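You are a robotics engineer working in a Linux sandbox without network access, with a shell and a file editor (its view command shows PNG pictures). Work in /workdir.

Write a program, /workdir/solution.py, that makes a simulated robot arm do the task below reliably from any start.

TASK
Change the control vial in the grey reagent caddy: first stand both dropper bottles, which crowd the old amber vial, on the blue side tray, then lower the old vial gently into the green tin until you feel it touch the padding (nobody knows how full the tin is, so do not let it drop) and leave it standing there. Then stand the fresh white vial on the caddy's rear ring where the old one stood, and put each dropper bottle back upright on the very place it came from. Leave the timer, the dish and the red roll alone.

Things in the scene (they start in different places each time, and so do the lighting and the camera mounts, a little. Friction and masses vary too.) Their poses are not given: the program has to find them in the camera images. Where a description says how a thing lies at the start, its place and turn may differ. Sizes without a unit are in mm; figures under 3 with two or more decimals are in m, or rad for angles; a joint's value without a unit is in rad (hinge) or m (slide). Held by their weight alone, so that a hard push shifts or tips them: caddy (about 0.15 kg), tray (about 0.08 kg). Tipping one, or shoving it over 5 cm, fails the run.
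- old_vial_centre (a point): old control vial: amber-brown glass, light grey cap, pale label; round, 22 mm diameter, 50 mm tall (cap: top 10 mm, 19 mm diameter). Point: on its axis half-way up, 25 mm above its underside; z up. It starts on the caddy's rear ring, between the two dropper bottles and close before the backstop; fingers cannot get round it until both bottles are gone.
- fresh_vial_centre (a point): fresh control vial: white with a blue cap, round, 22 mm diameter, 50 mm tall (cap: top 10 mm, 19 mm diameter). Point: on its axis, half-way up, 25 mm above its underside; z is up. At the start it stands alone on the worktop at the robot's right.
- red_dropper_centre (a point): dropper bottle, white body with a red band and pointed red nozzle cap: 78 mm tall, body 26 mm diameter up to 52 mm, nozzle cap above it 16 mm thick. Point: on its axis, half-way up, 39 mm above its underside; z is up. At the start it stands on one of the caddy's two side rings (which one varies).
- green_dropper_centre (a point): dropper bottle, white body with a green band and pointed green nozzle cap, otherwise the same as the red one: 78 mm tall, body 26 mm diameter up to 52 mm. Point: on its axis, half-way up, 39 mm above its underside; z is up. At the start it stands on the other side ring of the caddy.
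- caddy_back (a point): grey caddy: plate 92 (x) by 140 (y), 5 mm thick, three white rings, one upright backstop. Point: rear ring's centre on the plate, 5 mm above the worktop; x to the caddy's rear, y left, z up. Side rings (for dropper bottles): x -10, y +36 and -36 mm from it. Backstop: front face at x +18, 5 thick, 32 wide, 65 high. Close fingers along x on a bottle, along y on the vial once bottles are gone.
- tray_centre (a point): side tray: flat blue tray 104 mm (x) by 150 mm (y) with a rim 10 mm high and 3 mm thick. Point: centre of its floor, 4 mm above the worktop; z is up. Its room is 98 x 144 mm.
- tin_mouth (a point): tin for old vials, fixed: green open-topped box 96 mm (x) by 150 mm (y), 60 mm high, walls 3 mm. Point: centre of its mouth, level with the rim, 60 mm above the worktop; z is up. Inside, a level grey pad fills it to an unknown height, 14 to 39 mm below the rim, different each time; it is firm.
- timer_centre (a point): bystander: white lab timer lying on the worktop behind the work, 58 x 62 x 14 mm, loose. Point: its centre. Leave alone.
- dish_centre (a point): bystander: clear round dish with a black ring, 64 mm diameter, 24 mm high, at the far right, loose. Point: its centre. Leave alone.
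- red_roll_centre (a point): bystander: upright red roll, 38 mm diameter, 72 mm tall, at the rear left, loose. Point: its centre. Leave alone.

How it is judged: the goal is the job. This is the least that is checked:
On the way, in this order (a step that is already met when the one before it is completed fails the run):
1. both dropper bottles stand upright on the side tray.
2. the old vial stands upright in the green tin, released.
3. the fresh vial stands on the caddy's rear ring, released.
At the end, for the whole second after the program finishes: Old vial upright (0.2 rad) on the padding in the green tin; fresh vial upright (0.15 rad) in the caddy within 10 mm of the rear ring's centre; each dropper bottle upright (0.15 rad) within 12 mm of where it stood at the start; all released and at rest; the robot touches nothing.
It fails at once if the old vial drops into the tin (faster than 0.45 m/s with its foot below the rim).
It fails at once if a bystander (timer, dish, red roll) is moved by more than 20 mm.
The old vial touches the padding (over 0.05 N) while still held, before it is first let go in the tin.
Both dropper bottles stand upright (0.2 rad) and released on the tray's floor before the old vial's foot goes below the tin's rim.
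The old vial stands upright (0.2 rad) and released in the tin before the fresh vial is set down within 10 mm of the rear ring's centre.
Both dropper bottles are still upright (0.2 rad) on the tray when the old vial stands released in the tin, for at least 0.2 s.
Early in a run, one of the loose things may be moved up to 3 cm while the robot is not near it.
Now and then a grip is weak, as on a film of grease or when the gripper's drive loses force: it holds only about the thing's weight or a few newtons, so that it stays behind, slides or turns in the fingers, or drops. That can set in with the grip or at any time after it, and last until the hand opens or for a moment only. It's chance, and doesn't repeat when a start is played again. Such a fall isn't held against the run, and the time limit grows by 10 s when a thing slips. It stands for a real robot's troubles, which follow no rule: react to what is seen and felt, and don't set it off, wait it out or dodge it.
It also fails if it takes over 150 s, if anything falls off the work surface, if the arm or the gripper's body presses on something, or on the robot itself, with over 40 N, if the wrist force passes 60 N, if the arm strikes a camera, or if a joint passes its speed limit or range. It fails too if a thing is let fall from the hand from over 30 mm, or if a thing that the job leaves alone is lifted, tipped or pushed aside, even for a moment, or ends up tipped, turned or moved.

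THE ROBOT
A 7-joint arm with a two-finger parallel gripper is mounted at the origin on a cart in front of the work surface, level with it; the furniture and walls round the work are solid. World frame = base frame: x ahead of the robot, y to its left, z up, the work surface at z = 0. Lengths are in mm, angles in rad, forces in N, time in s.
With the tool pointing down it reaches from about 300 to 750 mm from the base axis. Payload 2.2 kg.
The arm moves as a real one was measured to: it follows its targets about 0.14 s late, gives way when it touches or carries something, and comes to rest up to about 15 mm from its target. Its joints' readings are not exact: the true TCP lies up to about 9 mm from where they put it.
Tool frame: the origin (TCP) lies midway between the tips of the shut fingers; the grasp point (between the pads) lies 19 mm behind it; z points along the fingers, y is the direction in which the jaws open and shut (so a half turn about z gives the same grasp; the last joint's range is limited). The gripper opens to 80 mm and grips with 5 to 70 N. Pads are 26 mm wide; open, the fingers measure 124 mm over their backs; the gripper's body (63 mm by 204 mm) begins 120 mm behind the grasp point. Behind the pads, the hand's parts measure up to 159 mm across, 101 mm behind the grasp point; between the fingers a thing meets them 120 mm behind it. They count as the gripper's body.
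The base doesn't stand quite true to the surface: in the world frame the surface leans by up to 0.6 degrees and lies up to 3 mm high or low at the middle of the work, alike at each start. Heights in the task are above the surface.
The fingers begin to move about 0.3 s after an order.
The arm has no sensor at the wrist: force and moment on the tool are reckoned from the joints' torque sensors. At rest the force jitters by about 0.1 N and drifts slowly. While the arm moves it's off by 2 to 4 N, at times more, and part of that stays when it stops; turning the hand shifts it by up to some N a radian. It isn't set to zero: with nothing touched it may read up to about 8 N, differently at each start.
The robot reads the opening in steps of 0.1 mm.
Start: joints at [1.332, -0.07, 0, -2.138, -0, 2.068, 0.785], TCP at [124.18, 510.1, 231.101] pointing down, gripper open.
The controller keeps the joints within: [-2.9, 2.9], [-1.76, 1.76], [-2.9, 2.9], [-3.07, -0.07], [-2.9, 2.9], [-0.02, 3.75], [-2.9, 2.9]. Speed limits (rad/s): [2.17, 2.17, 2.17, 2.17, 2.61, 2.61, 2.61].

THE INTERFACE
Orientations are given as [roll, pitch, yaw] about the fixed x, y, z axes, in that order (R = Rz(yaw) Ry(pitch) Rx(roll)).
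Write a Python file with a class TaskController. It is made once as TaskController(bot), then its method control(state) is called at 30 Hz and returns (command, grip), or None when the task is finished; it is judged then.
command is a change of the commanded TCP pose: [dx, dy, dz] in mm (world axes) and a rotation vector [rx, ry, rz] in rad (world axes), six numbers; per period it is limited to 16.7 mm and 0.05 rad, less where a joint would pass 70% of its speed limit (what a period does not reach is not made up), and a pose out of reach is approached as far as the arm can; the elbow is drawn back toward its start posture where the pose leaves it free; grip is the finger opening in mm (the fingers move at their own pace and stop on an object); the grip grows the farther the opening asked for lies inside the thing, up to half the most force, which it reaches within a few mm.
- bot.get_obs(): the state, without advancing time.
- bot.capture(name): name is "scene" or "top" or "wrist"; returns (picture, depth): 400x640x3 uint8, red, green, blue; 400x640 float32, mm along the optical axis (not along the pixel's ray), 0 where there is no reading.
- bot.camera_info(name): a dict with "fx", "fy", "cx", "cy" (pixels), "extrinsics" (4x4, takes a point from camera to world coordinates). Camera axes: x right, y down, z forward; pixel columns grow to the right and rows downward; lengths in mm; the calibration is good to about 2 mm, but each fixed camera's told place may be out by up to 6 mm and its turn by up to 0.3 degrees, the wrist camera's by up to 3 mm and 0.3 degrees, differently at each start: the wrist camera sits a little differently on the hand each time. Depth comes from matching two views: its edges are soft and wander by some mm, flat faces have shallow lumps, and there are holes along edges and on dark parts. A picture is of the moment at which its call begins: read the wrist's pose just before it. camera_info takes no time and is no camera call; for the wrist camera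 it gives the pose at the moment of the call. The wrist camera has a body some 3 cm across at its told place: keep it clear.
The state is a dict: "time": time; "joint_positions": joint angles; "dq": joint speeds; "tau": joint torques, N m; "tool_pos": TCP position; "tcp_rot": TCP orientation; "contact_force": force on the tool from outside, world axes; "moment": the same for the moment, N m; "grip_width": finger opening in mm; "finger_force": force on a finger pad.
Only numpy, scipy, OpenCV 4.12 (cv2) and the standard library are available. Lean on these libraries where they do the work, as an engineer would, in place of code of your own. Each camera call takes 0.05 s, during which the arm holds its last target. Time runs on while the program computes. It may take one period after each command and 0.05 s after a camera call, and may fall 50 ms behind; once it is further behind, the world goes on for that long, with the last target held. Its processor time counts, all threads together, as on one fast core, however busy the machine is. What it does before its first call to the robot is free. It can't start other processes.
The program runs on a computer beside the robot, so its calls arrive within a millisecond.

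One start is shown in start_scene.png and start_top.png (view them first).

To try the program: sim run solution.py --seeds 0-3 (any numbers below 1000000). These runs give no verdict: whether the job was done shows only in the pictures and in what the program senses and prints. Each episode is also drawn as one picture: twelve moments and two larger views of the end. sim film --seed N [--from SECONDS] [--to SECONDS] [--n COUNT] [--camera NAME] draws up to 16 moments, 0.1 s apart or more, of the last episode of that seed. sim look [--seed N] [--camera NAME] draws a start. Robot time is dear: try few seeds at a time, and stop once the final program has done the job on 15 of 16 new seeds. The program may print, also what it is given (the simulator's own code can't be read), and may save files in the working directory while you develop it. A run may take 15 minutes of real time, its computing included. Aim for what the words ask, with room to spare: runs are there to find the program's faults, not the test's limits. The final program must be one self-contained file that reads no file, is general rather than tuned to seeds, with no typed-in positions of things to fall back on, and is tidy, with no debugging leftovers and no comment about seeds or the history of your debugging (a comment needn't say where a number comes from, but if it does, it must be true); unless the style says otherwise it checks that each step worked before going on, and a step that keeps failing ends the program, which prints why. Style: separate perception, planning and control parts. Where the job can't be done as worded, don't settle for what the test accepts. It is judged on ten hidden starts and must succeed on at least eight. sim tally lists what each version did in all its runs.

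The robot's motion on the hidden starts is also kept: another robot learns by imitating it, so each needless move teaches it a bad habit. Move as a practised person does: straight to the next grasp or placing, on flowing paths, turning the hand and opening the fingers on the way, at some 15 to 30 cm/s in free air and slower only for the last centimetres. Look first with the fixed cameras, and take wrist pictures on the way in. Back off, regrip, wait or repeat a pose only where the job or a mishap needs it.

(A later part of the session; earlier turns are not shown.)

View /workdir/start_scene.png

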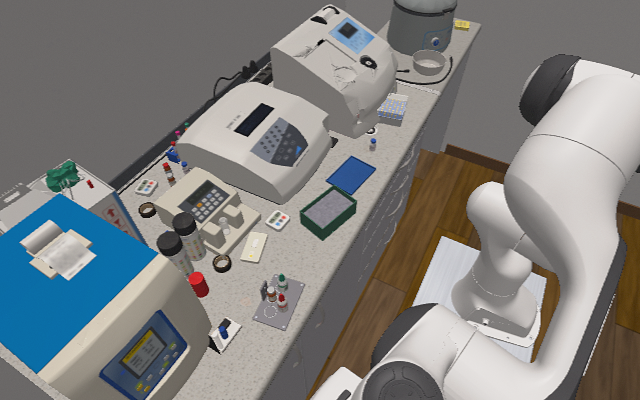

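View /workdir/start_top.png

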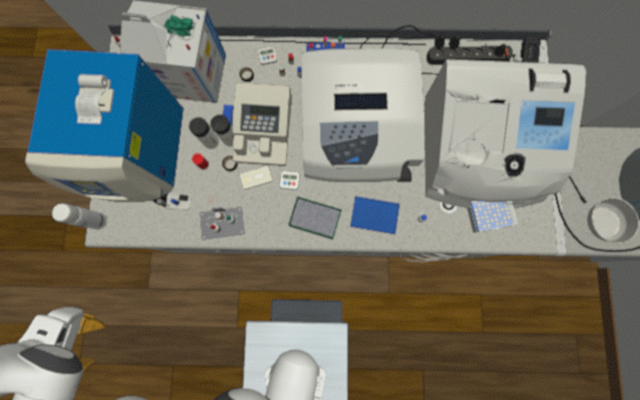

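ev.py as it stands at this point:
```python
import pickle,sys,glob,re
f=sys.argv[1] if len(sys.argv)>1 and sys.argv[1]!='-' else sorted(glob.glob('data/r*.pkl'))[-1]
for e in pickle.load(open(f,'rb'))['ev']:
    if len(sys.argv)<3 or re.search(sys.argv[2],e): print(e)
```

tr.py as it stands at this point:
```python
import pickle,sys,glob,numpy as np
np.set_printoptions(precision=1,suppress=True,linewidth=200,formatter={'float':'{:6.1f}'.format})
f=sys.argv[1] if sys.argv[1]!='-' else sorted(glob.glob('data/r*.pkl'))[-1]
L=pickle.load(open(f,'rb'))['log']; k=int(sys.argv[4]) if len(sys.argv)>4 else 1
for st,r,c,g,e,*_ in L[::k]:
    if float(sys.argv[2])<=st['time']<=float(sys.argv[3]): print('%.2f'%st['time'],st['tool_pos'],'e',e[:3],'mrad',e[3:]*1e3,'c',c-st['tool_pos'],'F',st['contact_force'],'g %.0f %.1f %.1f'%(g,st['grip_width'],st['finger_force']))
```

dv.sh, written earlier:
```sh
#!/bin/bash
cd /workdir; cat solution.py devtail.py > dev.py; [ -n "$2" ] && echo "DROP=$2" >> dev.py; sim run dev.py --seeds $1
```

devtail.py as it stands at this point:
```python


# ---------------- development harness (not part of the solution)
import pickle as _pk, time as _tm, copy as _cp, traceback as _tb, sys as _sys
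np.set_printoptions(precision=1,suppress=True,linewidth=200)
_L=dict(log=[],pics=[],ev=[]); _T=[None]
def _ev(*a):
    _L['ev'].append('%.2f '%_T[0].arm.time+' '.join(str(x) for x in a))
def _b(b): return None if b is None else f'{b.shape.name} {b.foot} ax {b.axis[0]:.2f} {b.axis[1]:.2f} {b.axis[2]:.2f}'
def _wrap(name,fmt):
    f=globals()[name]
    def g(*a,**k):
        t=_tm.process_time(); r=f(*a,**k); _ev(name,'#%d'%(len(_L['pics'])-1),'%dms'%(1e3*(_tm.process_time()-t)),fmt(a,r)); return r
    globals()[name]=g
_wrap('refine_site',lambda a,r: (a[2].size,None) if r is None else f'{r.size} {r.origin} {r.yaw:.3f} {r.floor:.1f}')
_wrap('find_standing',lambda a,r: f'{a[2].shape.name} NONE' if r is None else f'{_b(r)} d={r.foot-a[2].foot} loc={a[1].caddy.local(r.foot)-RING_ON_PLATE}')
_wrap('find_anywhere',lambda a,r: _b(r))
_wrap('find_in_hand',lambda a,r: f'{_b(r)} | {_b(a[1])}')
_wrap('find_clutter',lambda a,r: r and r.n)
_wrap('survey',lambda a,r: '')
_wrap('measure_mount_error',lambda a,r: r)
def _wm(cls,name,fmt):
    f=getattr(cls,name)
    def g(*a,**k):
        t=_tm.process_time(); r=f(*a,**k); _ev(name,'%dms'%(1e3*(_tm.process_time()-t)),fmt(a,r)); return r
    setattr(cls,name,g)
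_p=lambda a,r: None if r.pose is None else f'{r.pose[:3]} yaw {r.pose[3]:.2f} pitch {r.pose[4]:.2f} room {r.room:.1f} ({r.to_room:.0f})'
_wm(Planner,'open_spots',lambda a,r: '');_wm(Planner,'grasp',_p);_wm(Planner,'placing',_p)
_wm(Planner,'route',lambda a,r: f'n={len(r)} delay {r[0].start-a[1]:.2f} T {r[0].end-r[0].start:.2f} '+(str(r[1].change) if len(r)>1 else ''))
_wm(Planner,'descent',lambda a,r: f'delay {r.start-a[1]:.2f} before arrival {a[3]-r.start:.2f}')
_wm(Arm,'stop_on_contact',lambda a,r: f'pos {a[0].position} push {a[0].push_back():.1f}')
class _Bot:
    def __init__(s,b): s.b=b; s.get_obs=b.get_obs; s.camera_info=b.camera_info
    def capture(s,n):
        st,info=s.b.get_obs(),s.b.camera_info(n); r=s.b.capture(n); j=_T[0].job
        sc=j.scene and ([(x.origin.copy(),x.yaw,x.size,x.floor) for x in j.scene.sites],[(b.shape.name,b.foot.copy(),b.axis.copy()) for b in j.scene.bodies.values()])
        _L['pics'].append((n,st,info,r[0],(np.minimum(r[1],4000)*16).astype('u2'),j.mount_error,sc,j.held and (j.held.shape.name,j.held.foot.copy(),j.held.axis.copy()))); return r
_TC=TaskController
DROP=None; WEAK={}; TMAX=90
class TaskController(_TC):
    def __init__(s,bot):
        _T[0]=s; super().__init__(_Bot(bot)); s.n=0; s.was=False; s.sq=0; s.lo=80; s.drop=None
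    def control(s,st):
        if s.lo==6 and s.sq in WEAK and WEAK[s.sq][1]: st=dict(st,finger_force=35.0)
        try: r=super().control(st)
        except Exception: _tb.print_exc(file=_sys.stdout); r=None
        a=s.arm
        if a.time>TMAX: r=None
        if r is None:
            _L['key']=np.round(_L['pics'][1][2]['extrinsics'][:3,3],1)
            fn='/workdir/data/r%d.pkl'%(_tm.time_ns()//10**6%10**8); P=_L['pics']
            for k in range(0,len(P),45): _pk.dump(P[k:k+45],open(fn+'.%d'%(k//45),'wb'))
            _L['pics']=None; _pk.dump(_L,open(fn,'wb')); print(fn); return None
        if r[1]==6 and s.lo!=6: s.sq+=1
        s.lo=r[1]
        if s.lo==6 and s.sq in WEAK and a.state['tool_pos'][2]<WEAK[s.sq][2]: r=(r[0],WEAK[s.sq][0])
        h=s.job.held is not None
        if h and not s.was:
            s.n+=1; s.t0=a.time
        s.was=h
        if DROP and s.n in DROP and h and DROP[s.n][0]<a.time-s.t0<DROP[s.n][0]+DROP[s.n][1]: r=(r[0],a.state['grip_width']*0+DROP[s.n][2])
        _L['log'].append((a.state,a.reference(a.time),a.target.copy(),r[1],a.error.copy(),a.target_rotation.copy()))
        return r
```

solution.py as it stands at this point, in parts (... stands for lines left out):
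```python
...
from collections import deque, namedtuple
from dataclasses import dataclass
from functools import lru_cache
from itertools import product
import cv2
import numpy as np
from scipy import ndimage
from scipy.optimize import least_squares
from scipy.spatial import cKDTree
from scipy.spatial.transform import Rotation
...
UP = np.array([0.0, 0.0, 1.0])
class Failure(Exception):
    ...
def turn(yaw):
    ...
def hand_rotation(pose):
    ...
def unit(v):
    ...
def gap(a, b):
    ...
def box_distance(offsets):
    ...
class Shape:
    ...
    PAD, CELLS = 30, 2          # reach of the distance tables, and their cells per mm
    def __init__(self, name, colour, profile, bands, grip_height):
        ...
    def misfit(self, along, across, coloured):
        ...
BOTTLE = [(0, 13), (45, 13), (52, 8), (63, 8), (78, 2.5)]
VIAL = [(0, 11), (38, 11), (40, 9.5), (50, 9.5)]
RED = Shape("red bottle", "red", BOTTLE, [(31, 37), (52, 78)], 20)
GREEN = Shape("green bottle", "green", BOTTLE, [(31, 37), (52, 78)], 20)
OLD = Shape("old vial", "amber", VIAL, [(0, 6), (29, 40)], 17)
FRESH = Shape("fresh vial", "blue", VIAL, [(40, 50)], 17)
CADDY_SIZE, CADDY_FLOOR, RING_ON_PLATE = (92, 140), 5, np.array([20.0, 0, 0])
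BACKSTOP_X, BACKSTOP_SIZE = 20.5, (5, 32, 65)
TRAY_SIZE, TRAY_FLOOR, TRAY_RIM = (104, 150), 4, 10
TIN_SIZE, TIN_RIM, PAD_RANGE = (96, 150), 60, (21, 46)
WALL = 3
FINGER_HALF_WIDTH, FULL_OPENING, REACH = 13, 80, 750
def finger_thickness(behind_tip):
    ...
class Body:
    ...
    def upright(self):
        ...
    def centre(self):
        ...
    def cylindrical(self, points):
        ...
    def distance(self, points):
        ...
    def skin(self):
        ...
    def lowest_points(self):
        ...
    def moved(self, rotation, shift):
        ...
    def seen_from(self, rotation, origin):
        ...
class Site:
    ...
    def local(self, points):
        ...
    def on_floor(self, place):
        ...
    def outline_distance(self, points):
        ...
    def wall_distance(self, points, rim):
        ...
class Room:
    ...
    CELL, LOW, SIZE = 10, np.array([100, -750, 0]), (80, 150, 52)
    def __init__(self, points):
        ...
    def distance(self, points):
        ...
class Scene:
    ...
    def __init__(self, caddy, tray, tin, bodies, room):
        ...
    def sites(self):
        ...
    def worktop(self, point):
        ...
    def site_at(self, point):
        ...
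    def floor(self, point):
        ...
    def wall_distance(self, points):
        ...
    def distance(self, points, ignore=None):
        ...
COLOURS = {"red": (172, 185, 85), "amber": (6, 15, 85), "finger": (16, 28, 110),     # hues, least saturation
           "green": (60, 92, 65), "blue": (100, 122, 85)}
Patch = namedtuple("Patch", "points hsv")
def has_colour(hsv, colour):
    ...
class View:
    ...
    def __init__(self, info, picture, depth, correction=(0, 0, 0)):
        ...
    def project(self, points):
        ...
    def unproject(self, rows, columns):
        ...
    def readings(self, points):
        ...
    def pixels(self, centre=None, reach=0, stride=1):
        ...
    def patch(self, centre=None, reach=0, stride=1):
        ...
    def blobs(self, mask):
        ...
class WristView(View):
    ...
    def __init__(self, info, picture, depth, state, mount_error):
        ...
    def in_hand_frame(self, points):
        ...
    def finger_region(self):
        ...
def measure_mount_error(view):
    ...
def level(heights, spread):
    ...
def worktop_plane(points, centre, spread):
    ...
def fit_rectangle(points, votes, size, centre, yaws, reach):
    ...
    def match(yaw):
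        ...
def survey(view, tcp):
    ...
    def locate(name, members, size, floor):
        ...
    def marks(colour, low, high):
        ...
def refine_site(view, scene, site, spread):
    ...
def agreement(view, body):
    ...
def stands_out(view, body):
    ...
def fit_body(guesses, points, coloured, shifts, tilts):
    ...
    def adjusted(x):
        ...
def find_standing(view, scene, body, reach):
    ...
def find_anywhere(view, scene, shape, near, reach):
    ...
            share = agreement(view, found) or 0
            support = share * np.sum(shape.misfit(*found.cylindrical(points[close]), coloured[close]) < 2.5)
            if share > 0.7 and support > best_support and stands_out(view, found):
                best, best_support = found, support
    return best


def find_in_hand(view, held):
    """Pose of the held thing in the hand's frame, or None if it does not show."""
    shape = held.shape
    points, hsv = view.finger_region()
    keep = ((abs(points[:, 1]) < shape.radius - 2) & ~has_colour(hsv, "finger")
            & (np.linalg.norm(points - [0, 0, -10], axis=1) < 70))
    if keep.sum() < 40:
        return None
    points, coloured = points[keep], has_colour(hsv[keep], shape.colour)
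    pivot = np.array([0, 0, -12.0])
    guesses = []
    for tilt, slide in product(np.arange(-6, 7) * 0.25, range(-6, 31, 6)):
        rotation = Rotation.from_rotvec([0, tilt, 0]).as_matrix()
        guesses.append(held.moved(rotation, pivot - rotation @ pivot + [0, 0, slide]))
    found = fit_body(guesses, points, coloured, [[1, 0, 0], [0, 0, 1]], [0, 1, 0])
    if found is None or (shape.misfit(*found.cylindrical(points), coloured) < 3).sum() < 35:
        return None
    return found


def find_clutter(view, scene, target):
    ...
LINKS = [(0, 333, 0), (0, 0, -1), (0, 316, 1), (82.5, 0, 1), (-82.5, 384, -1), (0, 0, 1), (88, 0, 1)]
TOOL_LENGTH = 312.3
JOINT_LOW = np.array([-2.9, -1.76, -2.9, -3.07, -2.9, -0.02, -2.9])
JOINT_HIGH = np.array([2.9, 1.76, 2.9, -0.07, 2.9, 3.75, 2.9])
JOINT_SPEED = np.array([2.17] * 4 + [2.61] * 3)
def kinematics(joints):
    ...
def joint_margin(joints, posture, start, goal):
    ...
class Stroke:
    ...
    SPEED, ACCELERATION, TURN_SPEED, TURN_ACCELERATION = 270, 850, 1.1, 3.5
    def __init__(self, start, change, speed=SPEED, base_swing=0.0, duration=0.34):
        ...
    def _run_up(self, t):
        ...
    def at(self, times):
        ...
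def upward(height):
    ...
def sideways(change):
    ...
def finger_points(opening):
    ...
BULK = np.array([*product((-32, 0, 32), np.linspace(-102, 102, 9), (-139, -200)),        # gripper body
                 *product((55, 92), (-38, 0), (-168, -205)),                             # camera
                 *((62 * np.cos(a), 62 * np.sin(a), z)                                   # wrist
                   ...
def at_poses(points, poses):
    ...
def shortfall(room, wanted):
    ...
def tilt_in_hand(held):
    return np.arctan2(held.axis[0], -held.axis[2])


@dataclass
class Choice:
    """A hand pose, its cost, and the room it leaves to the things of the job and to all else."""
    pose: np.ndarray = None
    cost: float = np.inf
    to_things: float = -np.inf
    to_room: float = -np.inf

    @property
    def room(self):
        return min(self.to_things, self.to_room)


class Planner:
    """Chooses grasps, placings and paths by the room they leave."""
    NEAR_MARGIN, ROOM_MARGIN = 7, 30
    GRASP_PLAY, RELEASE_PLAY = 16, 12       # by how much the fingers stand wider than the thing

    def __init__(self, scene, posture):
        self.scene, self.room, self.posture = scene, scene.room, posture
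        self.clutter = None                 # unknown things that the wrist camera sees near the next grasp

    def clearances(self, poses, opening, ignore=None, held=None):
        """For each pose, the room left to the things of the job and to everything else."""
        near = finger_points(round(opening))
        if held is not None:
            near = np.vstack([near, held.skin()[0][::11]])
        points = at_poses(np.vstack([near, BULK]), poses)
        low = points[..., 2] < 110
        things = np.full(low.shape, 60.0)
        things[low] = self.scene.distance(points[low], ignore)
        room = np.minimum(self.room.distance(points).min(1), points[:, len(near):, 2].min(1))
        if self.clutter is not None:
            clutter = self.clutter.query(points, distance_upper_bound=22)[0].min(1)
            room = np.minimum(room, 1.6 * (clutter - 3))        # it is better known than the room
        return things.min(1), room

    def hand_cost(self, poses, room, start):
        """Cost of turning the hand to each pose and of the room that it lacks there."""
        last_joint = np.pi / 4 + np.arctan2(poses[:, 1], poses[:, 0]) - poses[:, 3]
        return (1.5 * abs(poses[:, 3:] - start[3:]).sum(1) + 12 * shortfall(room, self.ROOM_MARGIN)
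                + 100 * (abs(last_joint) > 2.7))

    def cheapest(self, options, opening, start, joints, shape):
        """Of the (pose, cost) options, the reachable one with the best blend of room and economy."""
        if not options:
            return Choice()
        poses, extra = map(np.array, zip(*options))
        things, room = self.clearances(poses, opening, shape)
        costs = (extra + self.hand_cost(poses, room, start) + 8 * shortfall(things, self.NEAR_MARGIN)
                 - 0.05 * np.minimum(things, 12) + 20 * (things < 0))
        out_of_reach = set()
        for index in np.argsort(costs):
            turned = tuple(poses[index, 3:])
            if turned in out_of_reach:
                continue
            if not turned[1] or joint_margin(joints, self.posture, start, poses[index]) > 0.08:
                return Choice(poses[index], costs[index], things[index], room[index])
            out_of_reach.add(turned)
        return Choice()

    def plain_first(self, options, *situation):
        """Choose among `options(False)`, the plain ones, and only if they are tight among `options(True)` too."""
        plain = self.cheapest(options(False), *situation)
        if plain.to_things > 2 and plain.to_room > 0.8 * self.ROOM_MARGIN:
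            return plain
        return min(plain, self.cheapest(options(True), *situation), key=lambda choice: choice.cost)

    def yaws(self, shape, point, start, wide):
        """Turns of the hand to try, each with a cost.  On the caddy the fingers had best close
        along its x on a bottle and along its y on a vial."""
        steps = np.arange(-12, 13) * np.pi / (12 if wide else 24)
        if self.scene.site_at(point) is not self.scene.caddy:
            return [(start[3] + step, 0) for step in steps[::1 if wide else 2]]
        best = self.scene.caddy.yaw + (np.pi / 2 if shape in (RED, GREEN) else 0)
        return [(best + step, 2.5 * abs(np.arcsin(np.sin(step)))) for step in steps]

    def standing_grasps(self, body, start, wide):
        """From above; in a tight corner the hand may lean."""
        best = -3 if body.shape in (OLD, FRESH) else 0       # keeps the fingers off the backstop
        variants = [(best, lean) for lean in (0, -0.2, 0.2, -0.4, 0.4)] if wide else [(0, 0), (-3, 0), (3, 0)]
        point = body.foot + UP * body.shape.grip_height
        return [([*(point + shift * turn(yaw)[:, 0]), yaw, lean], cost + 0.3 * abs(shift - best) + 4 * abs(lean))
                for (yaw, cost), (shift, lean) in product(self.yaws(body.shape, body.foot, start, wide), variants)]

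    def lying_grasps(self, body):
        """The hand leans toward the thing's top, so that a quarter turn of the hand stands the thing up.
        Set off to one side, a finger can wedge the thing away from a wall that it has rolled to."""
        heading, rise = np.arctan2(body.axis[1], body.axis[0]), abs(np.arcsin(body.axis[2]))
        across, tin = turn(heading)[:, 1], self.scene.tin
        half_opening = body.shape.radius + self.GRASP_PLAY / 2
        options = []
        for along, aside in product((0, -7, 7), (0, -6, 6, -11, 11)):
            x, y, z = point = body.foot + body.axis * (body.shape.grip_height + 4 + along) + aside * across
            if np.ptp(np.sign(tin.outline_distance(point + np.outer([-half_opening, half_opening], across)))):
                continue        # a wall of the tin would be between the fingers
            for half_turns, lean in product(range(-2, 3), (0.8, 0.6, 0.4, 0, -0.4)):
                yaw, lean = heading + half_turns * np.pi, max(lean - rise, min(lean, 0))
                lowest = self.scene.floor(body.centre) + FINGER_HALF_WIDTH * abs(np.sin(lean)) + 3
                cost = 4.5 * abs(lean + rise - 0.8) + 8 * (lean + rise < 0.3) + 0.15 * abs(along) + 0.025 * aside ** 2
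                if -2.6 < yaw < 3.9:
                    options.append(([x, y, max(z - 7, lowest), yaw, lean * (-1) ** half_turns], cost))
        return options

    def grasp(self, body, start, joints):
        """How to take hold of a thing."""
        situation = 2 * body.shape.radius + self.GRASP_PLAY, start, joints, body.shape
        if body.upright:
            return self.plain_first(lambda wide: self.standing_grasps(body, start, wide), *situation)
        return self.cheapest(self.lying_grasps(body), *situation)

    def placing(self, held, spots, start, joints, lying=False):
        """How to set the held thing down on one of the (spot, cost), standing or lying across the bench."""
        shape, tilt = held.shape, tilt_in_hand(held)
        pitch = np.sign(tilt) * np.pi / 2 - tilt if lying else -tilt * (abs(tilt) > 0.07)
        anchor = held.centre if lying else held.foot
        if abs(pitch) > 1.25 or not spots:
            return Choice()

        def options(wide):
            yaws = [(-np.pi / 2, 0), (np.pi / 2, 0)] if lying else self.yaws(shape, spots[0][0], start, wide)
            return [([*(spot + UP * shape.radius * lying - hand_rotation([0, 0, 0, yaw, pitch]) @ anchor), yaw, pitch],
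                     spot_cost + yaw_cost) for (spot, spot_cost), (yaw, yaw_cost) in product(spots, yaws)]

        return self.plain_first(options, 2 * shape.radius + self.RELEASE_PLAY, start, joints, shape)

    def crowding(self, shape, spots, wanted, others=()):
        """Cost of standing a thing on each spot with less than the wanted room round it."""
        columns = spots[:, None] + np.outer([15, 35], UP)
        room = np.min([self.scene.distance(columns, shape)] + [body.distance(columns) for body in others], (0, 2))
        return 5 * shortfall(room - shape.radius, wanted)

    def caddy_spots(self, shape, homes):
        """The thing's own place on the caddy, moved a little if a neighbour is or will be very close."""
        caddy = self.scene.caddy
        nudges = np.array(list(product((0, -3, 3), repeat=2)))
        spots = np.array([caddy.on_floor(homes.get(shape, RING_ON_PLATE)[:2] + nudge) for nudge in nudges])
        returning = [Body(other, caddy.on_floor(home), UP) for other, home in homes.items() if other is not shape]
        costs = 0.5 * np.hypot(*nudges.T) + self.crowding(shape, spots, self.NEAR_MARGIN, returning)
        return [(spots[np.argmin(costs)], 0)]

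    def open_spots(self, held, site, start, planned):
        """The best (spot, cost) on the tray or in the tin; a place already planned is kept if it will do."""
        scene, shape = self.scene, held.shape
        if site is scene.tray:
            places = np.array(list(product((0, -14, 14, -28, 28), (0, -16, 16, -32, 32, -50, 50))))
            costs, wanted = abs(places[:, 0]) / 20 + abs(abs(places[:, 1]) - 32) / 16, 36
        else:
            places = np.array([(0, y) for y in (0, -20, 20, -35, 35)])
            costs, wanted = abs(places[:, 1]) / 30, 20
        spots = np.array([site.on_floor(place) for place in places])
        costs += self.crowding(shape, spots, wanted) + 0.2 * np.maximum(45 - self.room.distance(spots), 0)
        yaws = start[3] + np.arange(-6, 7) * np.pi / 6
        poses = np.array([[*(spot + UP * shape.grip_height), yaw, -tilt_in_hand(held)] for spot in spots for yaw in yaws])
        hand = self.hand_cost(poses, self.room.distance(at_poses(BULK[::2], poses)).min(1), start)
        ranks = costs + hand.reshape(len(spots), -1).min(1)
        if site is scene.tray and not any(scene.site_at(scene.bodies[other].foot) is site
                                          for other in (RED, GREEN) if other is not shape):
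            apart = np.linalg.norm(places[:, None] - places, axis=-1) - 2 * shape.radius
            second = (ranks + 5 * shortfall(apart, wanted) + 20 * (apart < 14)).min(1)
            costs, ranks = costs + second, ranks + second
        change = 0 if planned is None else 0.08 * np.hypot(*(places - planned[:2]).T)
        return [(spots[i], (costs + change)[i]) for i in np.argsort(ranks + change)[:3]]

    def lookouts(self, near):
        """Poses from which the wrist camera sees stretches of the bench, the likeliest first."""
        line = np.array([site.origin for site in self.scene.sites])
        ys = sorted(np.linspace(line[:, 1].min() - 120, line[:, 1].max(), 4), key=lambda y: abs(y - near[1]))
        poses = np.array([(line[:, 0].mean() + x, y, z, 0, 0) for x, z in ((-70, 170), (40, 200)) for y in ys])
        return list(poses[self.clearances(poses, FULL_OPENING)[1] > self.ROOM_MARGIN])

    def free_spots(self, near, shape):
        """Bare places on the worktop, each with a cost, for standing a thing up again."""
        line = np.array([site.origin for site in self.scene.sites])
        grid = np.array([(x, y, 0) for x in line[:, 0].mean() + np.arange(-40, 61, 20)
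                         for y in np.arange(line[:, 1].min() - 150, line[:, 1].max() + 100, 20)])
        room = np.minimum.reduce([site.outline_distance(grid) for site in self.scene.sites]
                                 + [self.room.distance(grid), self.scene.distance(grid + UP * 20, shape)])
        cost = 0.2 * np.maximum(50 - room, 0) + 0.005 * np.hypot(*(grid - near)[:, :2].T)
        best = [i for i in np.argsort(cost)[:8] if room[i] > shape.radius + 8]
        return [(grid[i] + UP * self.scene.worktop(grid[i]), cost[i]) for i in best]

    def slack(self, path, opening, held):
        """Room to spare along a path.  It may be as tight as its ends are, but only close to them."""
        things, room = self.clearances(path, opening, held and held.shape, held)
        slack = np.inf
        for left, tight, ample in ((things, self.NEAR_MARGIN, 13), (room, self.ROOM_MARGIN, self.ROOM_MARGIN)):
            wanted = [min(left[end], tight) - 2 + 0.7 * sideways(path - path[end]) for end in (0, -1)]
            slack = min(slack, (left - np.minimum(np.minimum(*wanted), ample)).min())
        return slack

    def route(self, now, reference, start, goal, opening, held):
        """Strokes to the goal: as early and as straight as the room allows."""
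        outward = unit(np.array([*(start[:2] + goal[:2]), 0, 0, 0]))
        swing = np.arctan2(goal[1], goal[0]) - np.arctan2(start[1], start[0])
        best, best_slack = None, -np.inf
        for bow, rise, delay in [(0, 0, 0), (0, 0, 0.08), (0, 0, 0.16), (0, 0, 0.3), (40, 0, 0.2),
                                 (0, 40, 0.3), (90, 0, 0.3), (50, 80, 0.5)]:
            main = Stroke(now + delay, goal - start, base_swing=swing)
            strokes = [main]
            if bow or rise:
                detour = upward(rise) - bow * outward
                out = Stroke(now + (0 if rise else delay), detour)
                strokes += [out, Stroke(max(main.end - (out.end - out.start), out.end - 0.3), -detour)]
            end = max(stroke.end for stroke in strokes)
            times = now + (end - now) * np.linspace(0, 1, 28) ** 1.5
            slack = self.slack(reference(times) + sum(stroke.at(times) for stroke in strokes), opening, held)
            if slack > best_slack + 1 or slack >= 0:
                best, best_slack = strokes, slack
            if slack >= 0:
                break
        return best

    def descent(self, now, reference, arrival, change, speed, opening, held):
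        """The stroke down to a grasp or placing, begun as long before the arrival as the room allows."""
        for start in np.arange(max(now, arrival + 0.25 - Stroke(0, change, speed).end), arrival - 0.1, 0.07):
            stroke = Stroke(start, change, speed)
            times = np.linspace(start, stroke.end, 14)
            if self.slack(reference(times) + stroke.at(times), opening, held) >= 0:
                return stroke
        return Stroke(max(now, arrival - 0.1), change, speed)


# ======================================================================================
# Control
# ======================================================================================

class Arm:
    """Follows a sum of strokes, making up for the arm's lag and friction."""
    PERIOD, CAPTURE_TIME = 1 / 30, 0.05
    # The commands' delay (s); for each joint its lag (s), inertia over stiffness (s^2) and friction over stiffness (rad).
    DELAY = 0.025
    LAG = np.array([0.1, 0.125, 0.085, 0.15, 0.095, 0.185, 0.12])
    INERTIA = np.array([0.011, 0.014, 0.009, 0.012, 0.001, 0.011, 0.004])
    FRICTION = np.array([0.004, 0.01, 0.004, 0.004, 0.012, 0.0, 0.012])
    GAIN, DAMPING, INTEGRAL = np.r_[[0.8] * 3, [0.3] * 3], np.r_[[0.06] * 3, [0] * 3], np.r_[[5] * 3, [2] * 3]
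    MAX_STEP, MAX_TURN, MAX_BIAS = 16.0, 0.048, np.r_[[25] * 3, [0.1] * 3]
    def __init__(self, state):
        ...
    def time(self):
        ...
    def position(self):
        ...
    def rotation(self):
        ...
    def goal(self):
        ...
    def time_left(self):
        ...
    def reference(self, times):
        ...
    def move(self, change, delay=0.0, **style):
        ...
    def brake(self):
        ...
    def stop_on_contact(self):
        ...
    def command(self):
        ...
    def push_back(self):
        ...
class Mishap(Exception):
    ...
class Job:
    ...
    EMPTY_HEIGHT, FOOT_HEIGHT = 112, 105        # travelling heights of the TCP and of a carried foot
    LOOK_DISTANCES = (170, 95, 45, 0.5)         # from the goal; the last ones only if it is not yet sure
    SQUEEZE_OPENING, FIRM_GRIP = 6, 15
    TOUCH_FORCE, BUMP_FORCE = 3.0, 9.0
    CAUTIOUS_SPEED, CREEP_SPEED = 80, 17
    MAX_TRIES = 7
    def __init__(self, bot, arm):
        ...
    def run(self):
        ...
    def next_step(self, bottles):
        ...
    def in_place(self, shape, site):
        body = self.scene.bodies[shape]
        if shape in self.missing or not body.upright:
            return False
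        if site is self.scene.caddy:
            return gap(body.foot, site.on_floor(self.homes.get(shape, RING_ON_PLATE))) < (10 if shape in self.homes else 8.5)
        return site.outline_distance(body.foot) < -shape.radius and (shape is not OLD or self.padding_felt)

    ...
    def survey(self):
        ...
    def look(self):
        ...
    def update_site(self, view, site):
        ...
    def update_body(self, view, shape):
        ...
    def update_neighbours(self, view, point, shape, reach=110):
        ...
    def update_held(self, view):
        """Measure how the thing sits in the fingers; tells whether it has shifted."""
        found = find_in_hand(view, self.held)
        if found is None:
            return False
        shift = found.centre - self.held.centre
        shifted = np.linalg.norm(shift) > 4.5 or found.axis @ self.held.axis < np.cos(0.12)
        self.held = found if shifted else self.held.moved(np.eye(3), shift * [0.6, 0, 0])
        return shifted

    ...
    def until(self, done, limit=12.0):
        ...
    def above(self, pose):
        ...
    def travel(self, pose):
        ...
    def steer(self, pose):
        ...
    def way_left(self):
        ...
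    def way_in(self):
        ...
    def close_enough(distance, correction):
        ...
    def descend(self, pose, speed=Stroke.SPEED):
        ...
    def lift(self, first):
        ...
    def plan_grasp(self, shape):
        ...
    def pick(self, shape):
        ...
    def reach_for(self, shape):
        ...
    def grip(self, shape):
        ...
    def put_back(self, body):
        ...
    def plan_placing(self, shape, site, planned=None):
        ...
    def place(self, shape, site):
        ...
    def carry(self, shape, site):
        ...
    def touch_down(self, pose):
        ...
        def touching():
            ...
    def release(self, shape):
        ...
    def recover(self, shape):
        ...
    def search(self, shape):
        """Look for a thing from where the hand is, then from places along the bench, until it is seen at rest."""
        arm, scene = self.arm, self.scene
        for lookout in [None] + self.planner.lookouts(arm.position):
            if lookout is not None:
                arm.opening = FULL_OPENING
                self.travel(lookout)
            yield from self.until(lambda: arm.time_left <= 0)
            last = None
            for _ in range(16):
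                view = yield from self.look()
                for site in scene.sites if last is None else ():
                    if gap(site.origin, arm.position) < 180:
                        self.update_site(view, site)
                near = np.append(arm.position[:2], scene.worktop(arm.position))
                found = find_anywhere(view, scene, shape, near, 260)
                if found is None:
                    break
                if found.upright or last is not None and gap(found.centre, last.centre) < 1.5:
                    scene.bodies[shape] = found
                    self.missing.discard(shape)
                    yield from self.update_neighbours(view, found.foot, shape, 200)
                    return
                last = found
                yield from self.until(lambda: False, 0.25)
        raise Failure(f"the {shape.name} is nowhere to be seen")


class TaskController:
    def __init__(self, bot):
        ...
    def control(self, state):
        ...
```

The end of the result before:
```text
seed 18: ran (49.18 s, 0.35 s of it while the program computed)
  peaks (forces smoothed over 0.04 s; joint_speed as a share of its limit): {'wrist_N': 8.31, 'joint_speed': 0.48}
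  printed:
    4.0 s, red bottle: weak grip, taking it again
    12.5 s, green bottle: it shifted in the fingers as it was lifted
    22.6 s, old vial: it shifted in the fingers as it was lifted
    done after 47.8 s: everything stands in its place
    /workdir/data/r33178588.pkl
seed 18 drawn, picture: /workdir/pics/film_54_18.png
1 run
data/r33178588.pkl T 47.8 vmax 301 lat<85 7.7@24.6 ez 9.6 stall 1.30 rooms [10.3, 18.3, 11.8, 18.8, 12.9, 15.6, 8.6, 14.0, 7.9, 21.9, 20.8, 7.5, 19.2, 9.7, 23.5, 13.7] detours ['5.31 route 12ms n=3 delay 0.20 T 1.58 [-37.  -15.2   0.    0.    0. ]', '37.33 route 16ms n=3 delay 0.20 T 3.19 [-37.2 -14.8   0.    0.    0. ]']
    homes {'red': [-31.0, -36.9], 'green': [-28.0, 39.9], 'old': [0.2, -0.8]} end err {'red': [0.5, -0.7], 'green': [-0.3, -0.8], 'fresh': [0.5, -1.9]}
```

```bash
cd /workdir && python3 ev.py - | awk '$1>11.3 && $1<15.5 || $1>21.3 && $1<25.5'; python3 tr.py data/r33178588.pkl 11.3 15.4 4; python3 tr.py data/r33178588.pkl 23.8 25.4 2
```

View /workdir/pics/film_54_18.png

```text
12.47 find_in_hand #13 16ms green bottle [ 2.3  0.  46.9] ax -0.02 0.00 -1.00 | green bottle [ 0.6  0.  53.5] ax -0.04 0.00 -1.00
12.47 stop_on_contact 0ms pos [461.9 130.6  55.3] push 1.9
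13.62 refine_site #14 23ms (92, 140) [460.   89.2   3.6] -0.253 5.0
13.62 find_anywhere #14 135ms green bottle [462.5 131.2   8.8] ax 0.00 0.00 1.00
13.78 find_standing #14 12ms old vial [479.1  84.2   7.9] ax 0.00 0.00 1.00 d=[-0.4  0.4  0.1] loc=[-0.2 -0.1  4.3]
13.78 grasp 7ms [462.5 131.2  28.8] yaw 1.32 pitch 0.00 room 12.9 (139)
13.78 route 0ms n=1 delay 0.00 T 0.34 
13.82 refine_site #15 22ms (92, 140) [459.7  89.3   3.6] -0.252 5.0
13.82 find_standing #15 7ms green bottle [462.4 131.3   8.5] ax 0.00 0.00 1.00 d=[ 0.2  0.  -0.3] loc=[-27.9  41.4   4.9]
13.90 find_standing #15 9ms old vial [479.2  84.1   8. ] ax 0.00 0.00 1.00 d=[ 0.4 -0.2  0.1] loc=[ 0.2 -0.1  4.4]
13.93 grasp 7ms [462.4 131.3  28.5] yaw 1.32 pitch 0.00 room 12.9 (139)
13.93 descent 0ms delay 0.00 before arrival 0.34
15.43 find_in_hand #16 15ms green bottle [ 2.1  0.  20.5] ax -0.01 0.00 -1.00 | green bottle [ 0.9  0.  20.5] ax -0.01 0.00 -1.00
15.43 open_spots 7ms 
15.43 placing 7ms [546.8 280.9  30.6] yaw 1.32 pitch 0.00 room 16.3 (41)
15.43 route 0ms n=1 delay 0.00 T 1.14 
22.65 find_in_hand #23 15ms old vial [17.   0.  11.2] ax -0.16 0.00 -0.99 | old vial [17.8  0.  18.4] ax -0.15 0.00 -0.99
22.65 stop_on_contact 0ms pos [464.6  87.4  20.8] push -0.5
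23.97 refine_site #24 27ms (92, 140) [459.3  88.7   3.1] -0.258 5.0
23.97 find_anywhere #24 132ms old vial [478.6  82.7   7.6] ax 0.00 0.00 1.00
23.97 grasp 8ms [475.7  83.5  24.6] yaw -0.26 pitch 0.00 room 8.1 (138)
23.97 route 4ms n=1 delay 0.00 T 0.52 
24.13 refine_site #25 32ms (92, 140) [459.3  88.7   3.1] -0.258 5.0
24.13 find_standing #25 12ms old vial [478.9  82.6   7.7] ax 0.00 0.00 1.00 d=[ 0.2 -0.1  0.1] loc=[ 0.4 -0.9  4.6]
24.22 grasp 9ms [476.   83.4  24.7] yaw -0.26 pitch 0.00 room 7.9 (138)
24.22 descent 0ms delay 0.00 before arrival 0.34
11.31 [ 465.1  132.1   99.6] e [  -3.7   -1.7   -5.4] mrad [  -9.0   -5.8    4.7] c [ -12.2   -6.7  -34.1] F [   0.7   -0.6    2.6] g 26 26.3 0.0
11.44 [ 460.7  130.0   88.7] e [   0.7    0.2   -0.5] mrad [ -10.0    4.3    4.7] c [   4.0   -0.3  -25.0] F [  -1.1   -1.4    1.5] g 26 26.3 0.0
11.57 [ 457.1  129.7   69.5] e [   4.3    0.4    2.3] mrad [  -5.6    1.2    1.6] c [   9.0   -0.5    0.7] F [  -1.7   -2.6    0.9] g 26 26.3 0.0
11.71 [ 457.5  129.7   63.6] e [   3.9    0.5    1.5] mrad [  -3.0   -3.1    1.3] c [   8.9   -1.2   -1.1] F [  -0.4   -1.5    1.1] g 26 26.3 0.0
11.84 [ 458.3  129.4   63.2] e [   3.0    0.8   -0.3] mrad [  -2.8   -3.4    2.2] c [   9.7   -0.2   -4.4] F [  -0.9   -1.9    0.9] g 26 26.3 0.0
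11.97 [ 459.0  129.6   61.5] e [   2.3    0.6   -0.9] mrad [  -2.7   -2.8    2.1] c [  10.0   -0.4   -5.2] F [  -1.2   -2.9   -0.4] g 26 26.3 0.0
12.11 [ 459.9  129.9   58.6] e [   1.5    0.2   -0.3] mrad [  -2.2   -2.6    1.7] c [   9.7   -0.7   -4.2] F [  -0.6   -1.3    1.3] g 26 26.3 0.0
12.24 [ 461.2  130.2   56.6] e [   0.2   -0.0   -0.6] mrad [  -2.2   -1.2    1.7] c [   7.9   -0.9   -3.1] F [   0.4   -2.4   -0.2] g 26 26.3 0.0
12.38 [ 461.3  130.2   54.9] e [   0.1   -0.1   -0.2] mrad [  -1.8   -1.8    1.5] c [   9.6   -0.8    1.9] F [  -1.5   -1.1    0.4] g 26 26.3 0.0
12.56 [ 462.4  130.7   55.5] e [  -1.0   -0.6   -0.7] mrad [  -2.7    0.3    1.2] c [   7.4   -1.7    0.5] F [  -1.6   -0.0    1.1] g 38 26.3 0.0
12.69 [ 462.4  130.7   55.5] e [  -1.0   -0.5   -0.7] mrad [  -2.6    0.4    1.1] c [   7.5   -1.6    0.6] F [  -1.8    0.4    0.3] g 38 26.3 0.0
12.82 [ 462.4  130.7   55.5] e [  -1.0   -0.6   -0.7] mrad [  -2.7    0.4    0.8] c [   7.6   -1.7    0.6] F [  -1.6    0.1    0.3] g 38 26.3 0.0
12.96 [ 462.7  130.7   55.7] e [  -1.3   -0.6   -0.5] mrad [  -2.7    0.9    0.6] c [   8.9   -1.1   22.7] F [  -1.8   -0.5    0.4] g 38 35.1 0.0
13.09 [ 466.5  131.7   61.9] e [  -5.1   -1.5    1.8] mrad [  -2.7    4.3   -1.8] c [  -4.1   -5.3   44.4] F [  -0.3   -1.1   -1.1] g 38 37.9 0.0
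13.22 [ 464.7  131.2   81.7] e [  -3.3   -1.0    3.1] mrad [   1.3   -9.3   -5.3] c [  -4.2   -5.9   38.9] F [  -0.2   -1.7   -1.9] g 38 38.0 0.0
13.36 [ 464.1  130.9  106.1] e [  -2.7   -0.7    0.1] mrad [  -0.8   -6.2   -6.8] c [  -3.7   -5.2   12.8] F [  -2.6   -1.5    1.2] g 38 38.0 0.0
13.49 [ 465.4  131.2  117.9] e [  -4.0   -1.1   -2.8] mrad [  -5.6    7.3   -6.8] c [  -8.0   -5.7   -2.4] F [  -0.3   -0.3    3.4] g 38 38.0 0.0
13.75 [ 460.7  130.2  115.2] e [   0.6   -0.0    0.5] mrad [  -3.7    0.3   -7.3] c [   0.5   -4.0    4.5] F [  -1.2   -1.0   -0.2] g 38 38.0 0.0
13.93 [ 460.7  130.4  115.2] e [   1.1    0.1    0.5] mrad [  -2.9    0.5   -4.8] c [   1.8   -2.8   -3.0] F [  -0.8   -1.2   -0.4] g 42 38.0 0.0
14.07 [ 460.0  131.0  113.9] e [   2.4    0.2   -0.7] mrad [  -1.3   -0.6   -1.2] c [   3.3   -3.9  -29.9] F [  -1.2   -2.2    1.6] g 42 38.0 0.0
14.20 [ 461.4  130.9  100.1] e [   1.0    0.4   -1.4] mrad [  -2.3    7.1    0.1] c [   4.3   -1.7  -43.5] F [  -0.7   -2.2    0.9] g 42 41.5 0.0
14.33 [ 463.2  130.6   72.9] e [  -0.8    0.7   -0.5] mrad [  -2.3   16.4    0.3] c [   4.2    0.1  -34.1] F [   0.7   -2.7   -0.3] g 42 42.0 0.0
14.47 [ 462.7  130.5   46.1] e [  -0.4    0.8   -0.3] mrad [   1.3   12.9   -1.3] c [   4.1    0.3  -13.5] F [  -1.1   -1.7   -0.9] g 42 42.0 0.0
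14.60 [ 459.6  129.6   30.3] e [   2.7    1.7    0.8] mrad [   6.2    0.6   -2.3] c [   8.2    1.7    2.3] F [  -1.5    0.3   -0.9] g 6 42.0 0.0
14.73 [ 460.4  129.9   28.0] e [   2.0    1.4    0.5] mrad [   7.3   -2.5   -2.6] c [   6.2    1.3    2.8] F [  -1.6   -1.7   -0.9] g 6 42.0 0.0
14.87 [ 462.0  130.5   29.0] e [   0.3    0.8   -0.5] mrad [   6.4    0.2   -2.8] c [   4.8    1.2    1.2] F [  -2.1   -1.7   -0.2] g 6 40.9 0.0
15.00 [ 462.0  130.6   29.0] e [   0.4    0.7   -0.5] mrad [   6.2    0.2   -2.8] c [   5.3    1.6    1.0] F [  -2.6   -1.8    0.0] g 6 29.6 0.0
15.13 [ 462.3  130.7   29.2] e [   0.1    0.6   -0.4] mrad [   5.8    0.6   -2.8] c [   7.2    2.6   19.7] F [  -3.1   -1.7   -0.9] g 6 23.1 35.0
15.27 [ 465.2  131.7   33.9] e [  -2.8   -0.4    2.0] mrad [   5.3    1.3   -2.8] c [  -2.8   -0.6   45.3] F [  -0.1   -0.1   -2.1] g 6 23.1 35.0
15.40 [ 464.1  131.7   52.9] e [  -1.8   -0.4    4.0] mrad [   8.4  -14.5   -2.3] c [  -4.9   -2.1   61.5] F [  -0.9   -1.2   -2.5] g 6 23.1 35.0
23.80 [ 466.6   88.2  116.4] e [  -2.7   -0.7   -2.2] mrad [ -15.8   10.6   -5.7] c [  -6.2   -3.8   -0.6] F [   3.7   -0.5    1.8] g 34 34.0 0.0
23.87 [ 466.7   88.4  117.0] e [  -2.9   -1.0   -1.7] mrad [ -15.9   11.8   -6.0] c [  -6.9   -4.4   -0.5] F [   4.5    0.2    0.8] g 34 34.0 0.0
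23.93 [ 465.4   88.4  116.1] e [  -1.6   -1.0   -0.7] mrad [ -15.6    9.5   -6.4] c [  -4.1   -4.3    1.4] F [   3.1   -0.2   -0.4] g 34 34.0 0.0
24.18 [ 466.0   87.2  115.2] e [   1.9   -1.1    0.1] mrad [ -22.2  -36.0   -7.5] c [  17.4   -7.4    2.7] F [   3.0    0.3   -1.1] g 38 34.0 0.0
24.25 [ 472.1   85.7  115.8] e [  -1.2   -0.6   -0.6] mrad [ -24.9  -53.0   -7.0] c [   6.0   -7.3   -6.8] F [   1.8   -0.1   -0.6] g 38 34.0 0.0
24.32 [ 482.9   82.6  114.3] e [  -9.3    1.6   -0.3] mrad [ -18.0  -42.8   -3.8] c [ -20.5   -2.4  -17.6] F [   6.0   -0.7    3.2] g 38 34.0 0.0
24.38 [ 489.4   79.2  108.4] e [ -14.2    4.4    2.1] mrad [  -0.4  -14.3    1.6] c [ -35.7    4.4  -28.4] F [   6.0   -1.2    2.4] g 38 34.0 0.0
24.45 [ 483.3   79.8   96.9] e [  -7.4    3.6    6.5] mrad [  13.1    2.8    5.0] c [ -14.9    3.4  -22.7] F [   3.2    1.6    2.4] g 38 36.0 0.0
24.52 [ 472.9   83.5   83.6] e [   3.1   -0.1    9.0] mrad [  13.0    8.6    1.9] c [   6.4   -4.0  -20.1] F [   0.4    0.8   -2.4] g 38 37.5 0.0
24.58 [ 468.3   84.6   74.1] e [   7.6   -1.2    5.0] mrad [  10.4   17.8   -2.0] c [  12.4   -3.2  -27.3] F [   1.9    0.0   -1.3] g 38 37.9 0.0
24.65 [ 469.5   84.1   66.8] e [   6.4   -0.7   -2.4] mrad [   7.7   29.5   -0.4] c [   8.6   -1.7  -34.6] F [   3.0   -0.2    1.0] g 38 38.0 0.0
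24.72 [ 472.1   83.8   58.4] e [   3.8   -0.4   -7.9] mrad [   5.9   37.9    1.2] c [   4.4   -1.6  -33.5] F [   4.2   -0.6    1.0] g 38 38.0 0.0
24.78 [ 472.7   83.5   47.6] e [   3.2   -0.2   -8.6] mrad [   5.9   37.4    1.7] c [   5.3   -1.5  -23.0] F [   3.5   -1.2    2.3] g 38 38.0 0.0
24.85 [ 470.6   83.0   36.3] e [   5.3    0.4   -5.5] mrad [   7.6   28.3    1.7] c [  11.1   -0.5   -9.0] F [   5.0    1.0   -1.0] g 6 38.0 0.0
24.92 [ 468.4   82.4   27.9] e [   7.5    1.0   -1.5] mrad [  10.3   15.0    1.9] c [  14.7    0.6    0.4] F [   4.2   -0.3   -1.1] g 6 38.0 0.0
24.98 [ 470.0   82.3   24.0] e [   5.9    1.1    0.8] mrad [  11.6    9.3    2.5] c [  10.8    0.6    4.2] F [   3.1   -1.0   -1.0] g 6 38.0 0.0
25.05 [ 473.2   82.4   23.3] e [   2.8    0.9    1.4] mrad [  11.9    8.5    3.2] c [   5.7    0.6    3.8] F [   5.0    0.6   -0.6] g 6 38.0 0.0
25.12 [ 475.6   82.5   24.0] e [   0.4    0.8    0.7] mrad [  11.6   10.0    4.2] c [   2.8    0.8    2.0] F [   3.3    1.2   -0.2] g 6 38.0 0.0
25.18 [ 476.4   82.6   24.5] e [  -0.5    0.8    0.1] mrad [  10.8   11.1    5.5] c [   2.5    0.9    1.6] F [   3.3    1.1    1.3] g 6 34.6 0.0
25.25 [ 476.3   82.7   24.5] e [  -0.3    0.7    0.2] mrad [  10.0   10.5    6.0] c [   3.3    1.1    2.1] F [   3.3    1.7    0.6] g 6 28.8 0.0
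25.32 [ 476.0   82.8   24.4] e [  -0.0    0.6    0.2] mrad [   9.1    9.1    5.8] c [   3.9    1.1    2.2] F [   3.3    2.1    0.7] g 6 22.3 0.0
25.38 [ 475.8   82.8   24.5] e [   0.1    0.5    0.2] mrad [   8.3    7.8    5.2] c [   6.6    1.7   15.1] F [   2.6    1.9   -0.0] g 6 18.8 35.0
```

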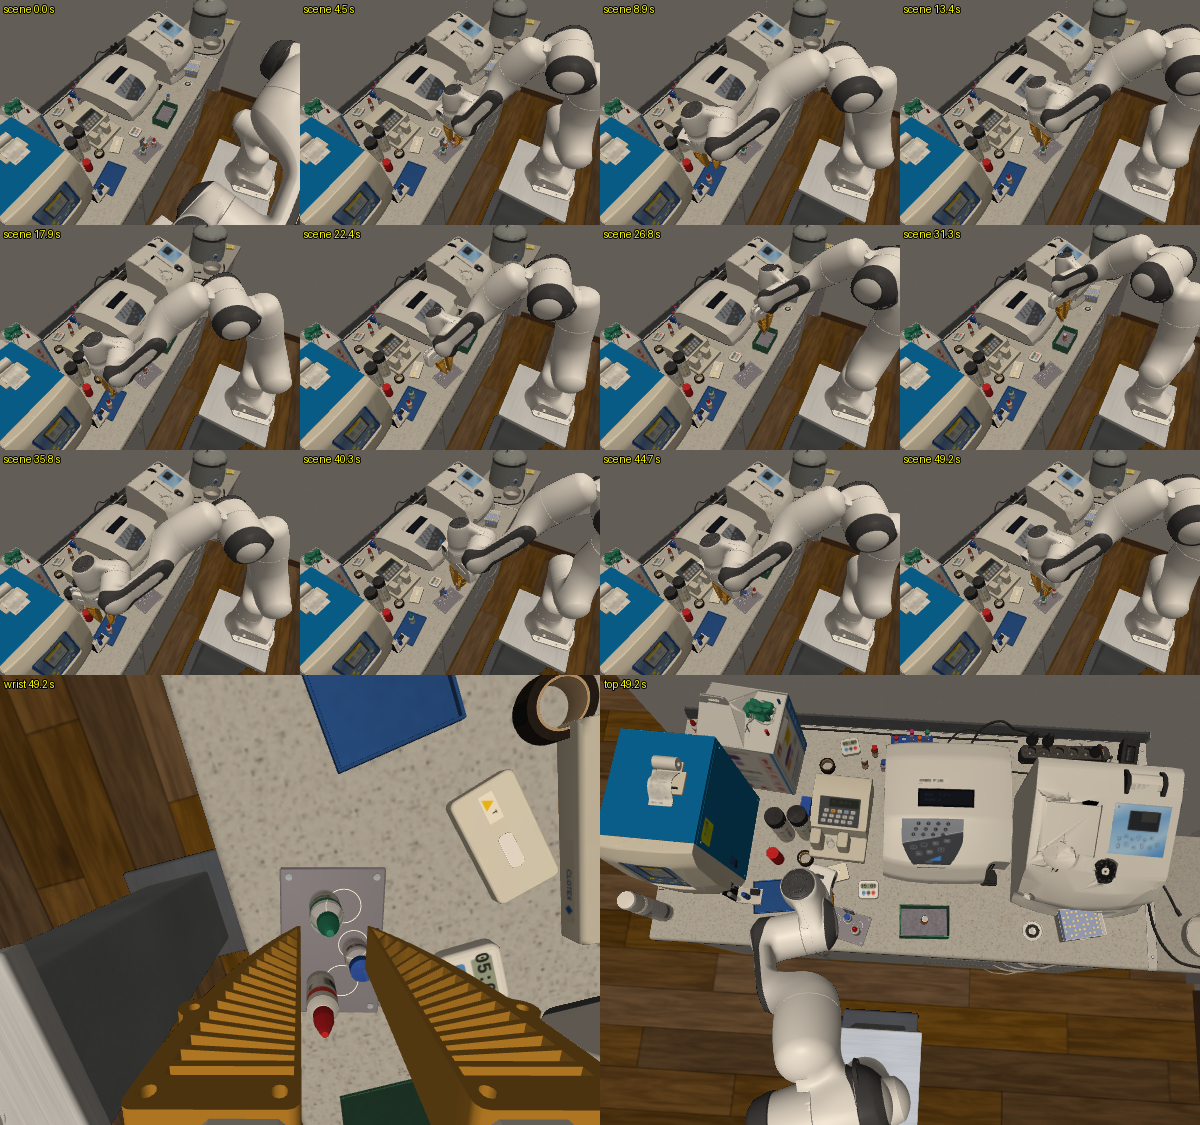

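```bash
cd /workdir && python3 - <<'E'
exec(open('ed.py').read())
rep("def find_in_hand(view, held):","def find_in_hand(view, scene, held):")
rep("""            & (np.linalg.norm(points - [0, 0, -10], axis=1) < 70))
""","""            & (np.linalg.norm(points - [0, 0, -10], axis=1) < 70))
    keep[keep] = scene.wall_distance(points[keep] @ view.hand.T + view.tcp) > 3.5
""")
rep("found = find_in_hand(view, self.held)","found = find_in_hand(view, self.scene, self.held)")
rep("range(-6, 31, 6)","range(-6, 37, 6)")
rep("""                    yield from self.update_neighbours(view, found.foot, shape, 200)
                    return""","""                    yield from self.update_neighbours(view, found.foot, shape, 200)
                    yield           # so that the next move starts from the present time
                    return""")
rep("""            return gap(body.foot, site.on_floor(self.homes.get(shape, RING_ON_PLATE))) < (10 if shape in self.homes else 8.5)
""","""            place = site.on_floor(self.homes.get(shape, RING_ON_PLATE))
            return gap(body.foot, place) < (10 if shape in self.homes else 8.5)
""")
rep("""        poses = np.array([[*(spot + UP * shape.grip_height), yaw, -tilt_in_hand(held)] for spot in spots for yaw in yaws])
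""","""        poses = np.array([[*(spot + UP * shape.grip_height), yaw, -tilt_in_hand(held)]
                          for spot, yaw in product(spots, yaws)])
""")
rep("""    # The commands' delay (s); for each joint its lag (s), inertia over stiffness (s^2) and friction over stiffness (rad).
    DELAY = 0.025
    LAG = np.array([0.1, 0.125, 0.085, 0.15, 0.095, 0.185, 0.12])
    INERTIA = np.array([0.011, 0.014, 0.009, 0.012, 0.001, 0.011, 0.004])
    FRICTION = np.array([0.004, 0.01, 0.004, 0.004, 0.012, 0.0, 0.012])
""","""    DELAY = 0.025                                                               # of the commands, s
    LAG = np.array([0.1, 0.125, 0.085, 0.15, 0.095, 0.185, 0.12])               # of each joint, s
    INERTIA = np.array([0.011, 0.014, 0.009, 0.012, 0.001, 0.011, 0.004])       # over stiffness, s^2
    FRICTION = np.array([0.004, 0.01, 0.004, 0.004, 0.012, 0.0, 0.012])         # over stiffness, rad
""")
save()
t=open('devtail.py').read()
t=t.replace("f'{_b(r)} | {_b(a[1])}'","f'{_b(r)} | {_b(a[2])}'")
open('devtail.py','w').write(t)
E
awk 'length>120{print FILENAME": "FNR": "length}' solution.py; python3 -m pyflakes solution.py 2>&1 | head; python3 - <<'E'
import re,collections
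s=open('/workdir/solution.py').read()
c=collections.Counter(re.findall(r'[A-Za-z_]\w+',s))
import ast
names=set()
for n in ast.walk(ast.parse(s)):
    if isinstance(n,(ast.FunctionDef,ast.ClassDef)): names.add(n.name)
    if isinstance(n,ast.Name) and isinstance(n.ctx,ast.Store): names.add(n.id)
    if isinstance(n,ast.Attribute) and isinstance(n.ctx,ast.Store): names.add(n.attr)
    if isinstance(n,ast.alias): names.add(n.asname or n.name)
    if isinstance(n,ast.arg): names.add(n.arg)
print([n for n in names if c[n]==1])
E
./dv.sh 19 "None; WEAK={3:(22.3,True,52)}"; ./dv.sh 20-22; python3 sm.py 4
```

```text
solution.py:1389:9: local variable 'arm' is assigned to but never used
['TaskController']
seed 19: ran (42.91 s, 0.16 s of it while the program computed)
  peaks (forces smoothed over 0.04 s; joint_speed as a share of its limit): {'wrist_N': 7.01, 'joint_speed': 0.46}
  printed:
    15.9 s, old vial: it slipped from the fingers
    done after 41.6 s: everything stands in its place
    /workdir/data/r33273511.pkl
seed 19 drawn, picture: /workdir/pics/film_55_19.png
1 run
seed 20: ran (36.32 s, 0.27 s of it while the program computed)
  peaks (forces smoothed over 0.04 s; joint_speed as a share of its limit): {'wrist_N': 7.03, 'joint_speed': 0.56}
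  printed:
    done after 34.9 s: everything stands in its place
    /workdir/data/r33327681.pkl
seed 21: ran (42.71 s, 0.19 s of it while the program computed)
  peaks (forces smoothed over 0.04 s; joint_speed as a share of its limit): {'wrist_N': 5.45, 'joint_speed': 0.48}
  printed:
    done after 41.4 s: everything stands in its place
    /workdir/data/r33336339.pkl
seed 22: ran (57.53 s, 0.3 s of it while the program computed)
  peaks (forces smoothed over 0.04 s; joint_speed as a share of its limit): {'wrist_N': 21.96, 'joint_speed': 0.64}
  printed:
    10.8 s, red bottle: it did not stay where it was put
    done after 56.1 s: everything stands in its place
    /workdir/data/r33353334.pkl
seed 20 drawn, picture: /workdir/pics/film_58_20.png
seed 21 drawn, picture: /workdir/pics/film_58_21.png
seed 22 drawn, picture: /workdir/pics/film_58_22.png
3 run
data/r33273511.pkl T 41.5 vmax 303 lat<85 5.3@16.7 ez 6.7 stall 0.80 rooms [7.5, 26.1, 6.7, 26.3, 46.7, 46.4, 46.7, 22.9, 33.3, 8.9, 12.3, 10.8, 24.5, 12.8] detours []
    homes {'red': [-10.9, 35.6], 'green': [69.5, -252.8], 'old': [-39.4, -4.6]} end err {'red': [1.9, -0.2], 'green': [-80.7, 215.2], 'fresh': [2.9, -0.6]}
    WEAK 20.71-22.23 min 14.7 n=45
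data/r33327681.pkl T 34.9 vmax 295 lat<85 5.9@3.4 ez 5.2 stall 0.17 rooms [11.7, 28.6, 5.9, 26.7, 45.8, 23.3, 24.5, 9.1, 9.5, 8.8, 26.8, 8.8] detours []
    homes {'red': [-11.4, 36.6], 'green': [-29.0, -34.6], 'old': [-38.7, 10.6]} end err {'red': [-0.9, -0.7], 'green': [-1.3, 0.2], 'fresh': [-1.9, -1.1]}
data/r33336339.pkl T 41.3 vmax 299 lat<85 5.8@23.1 ez 6.4 stall 0.70 rooms [11.7, 21.8, 19.3, 23.7, 8.4, 29.3, 28.1, 5.4, 11.0, 11.8, 25.6, 10.6] detours []
    homes {'red': [-33.8, 45.4], 'green': [-39.8, -33.8], 'old': [0.8, 0.9]} end err {'red': [0.1, 0.6], 'green': [-3.6, -2.0], 'fresh': [-1.7, -3.1]}
data/r33353334.pkl T 56.1 vmax 319 lat<85 9.3@20.8 ez 7.6 stall 4.97 rooms [8.9, 19.3, 6.3, 20.1, 4.7, 8.9, 46.4, 28.0, 60.0, 4.9, 17.1, 11.1, 13.3, 6.5] detours ['6.85 route 15ms n=3 delay 0.30 T 2.40 [-74.  -51.2   0.    0.    0. ]', '11.57 route 11ms n=3 delay 0.30 T 2.95 [-73.7 -51.7   0.    0.    0. ]', '16.63 route 11ms n=3 delay 0.20 T 2.37 [-33.3 -22.1   0.    0.    0. ]']
    homes {'red': [-13.0, -34.0], 'green': [-9.8, 37.6], 'old': [-39.5, 14.5]} end err {'red': [1.2, -0.1], 'green': [-1.6, -0.5], 'fresh': [-1.8, -1.5]}
```

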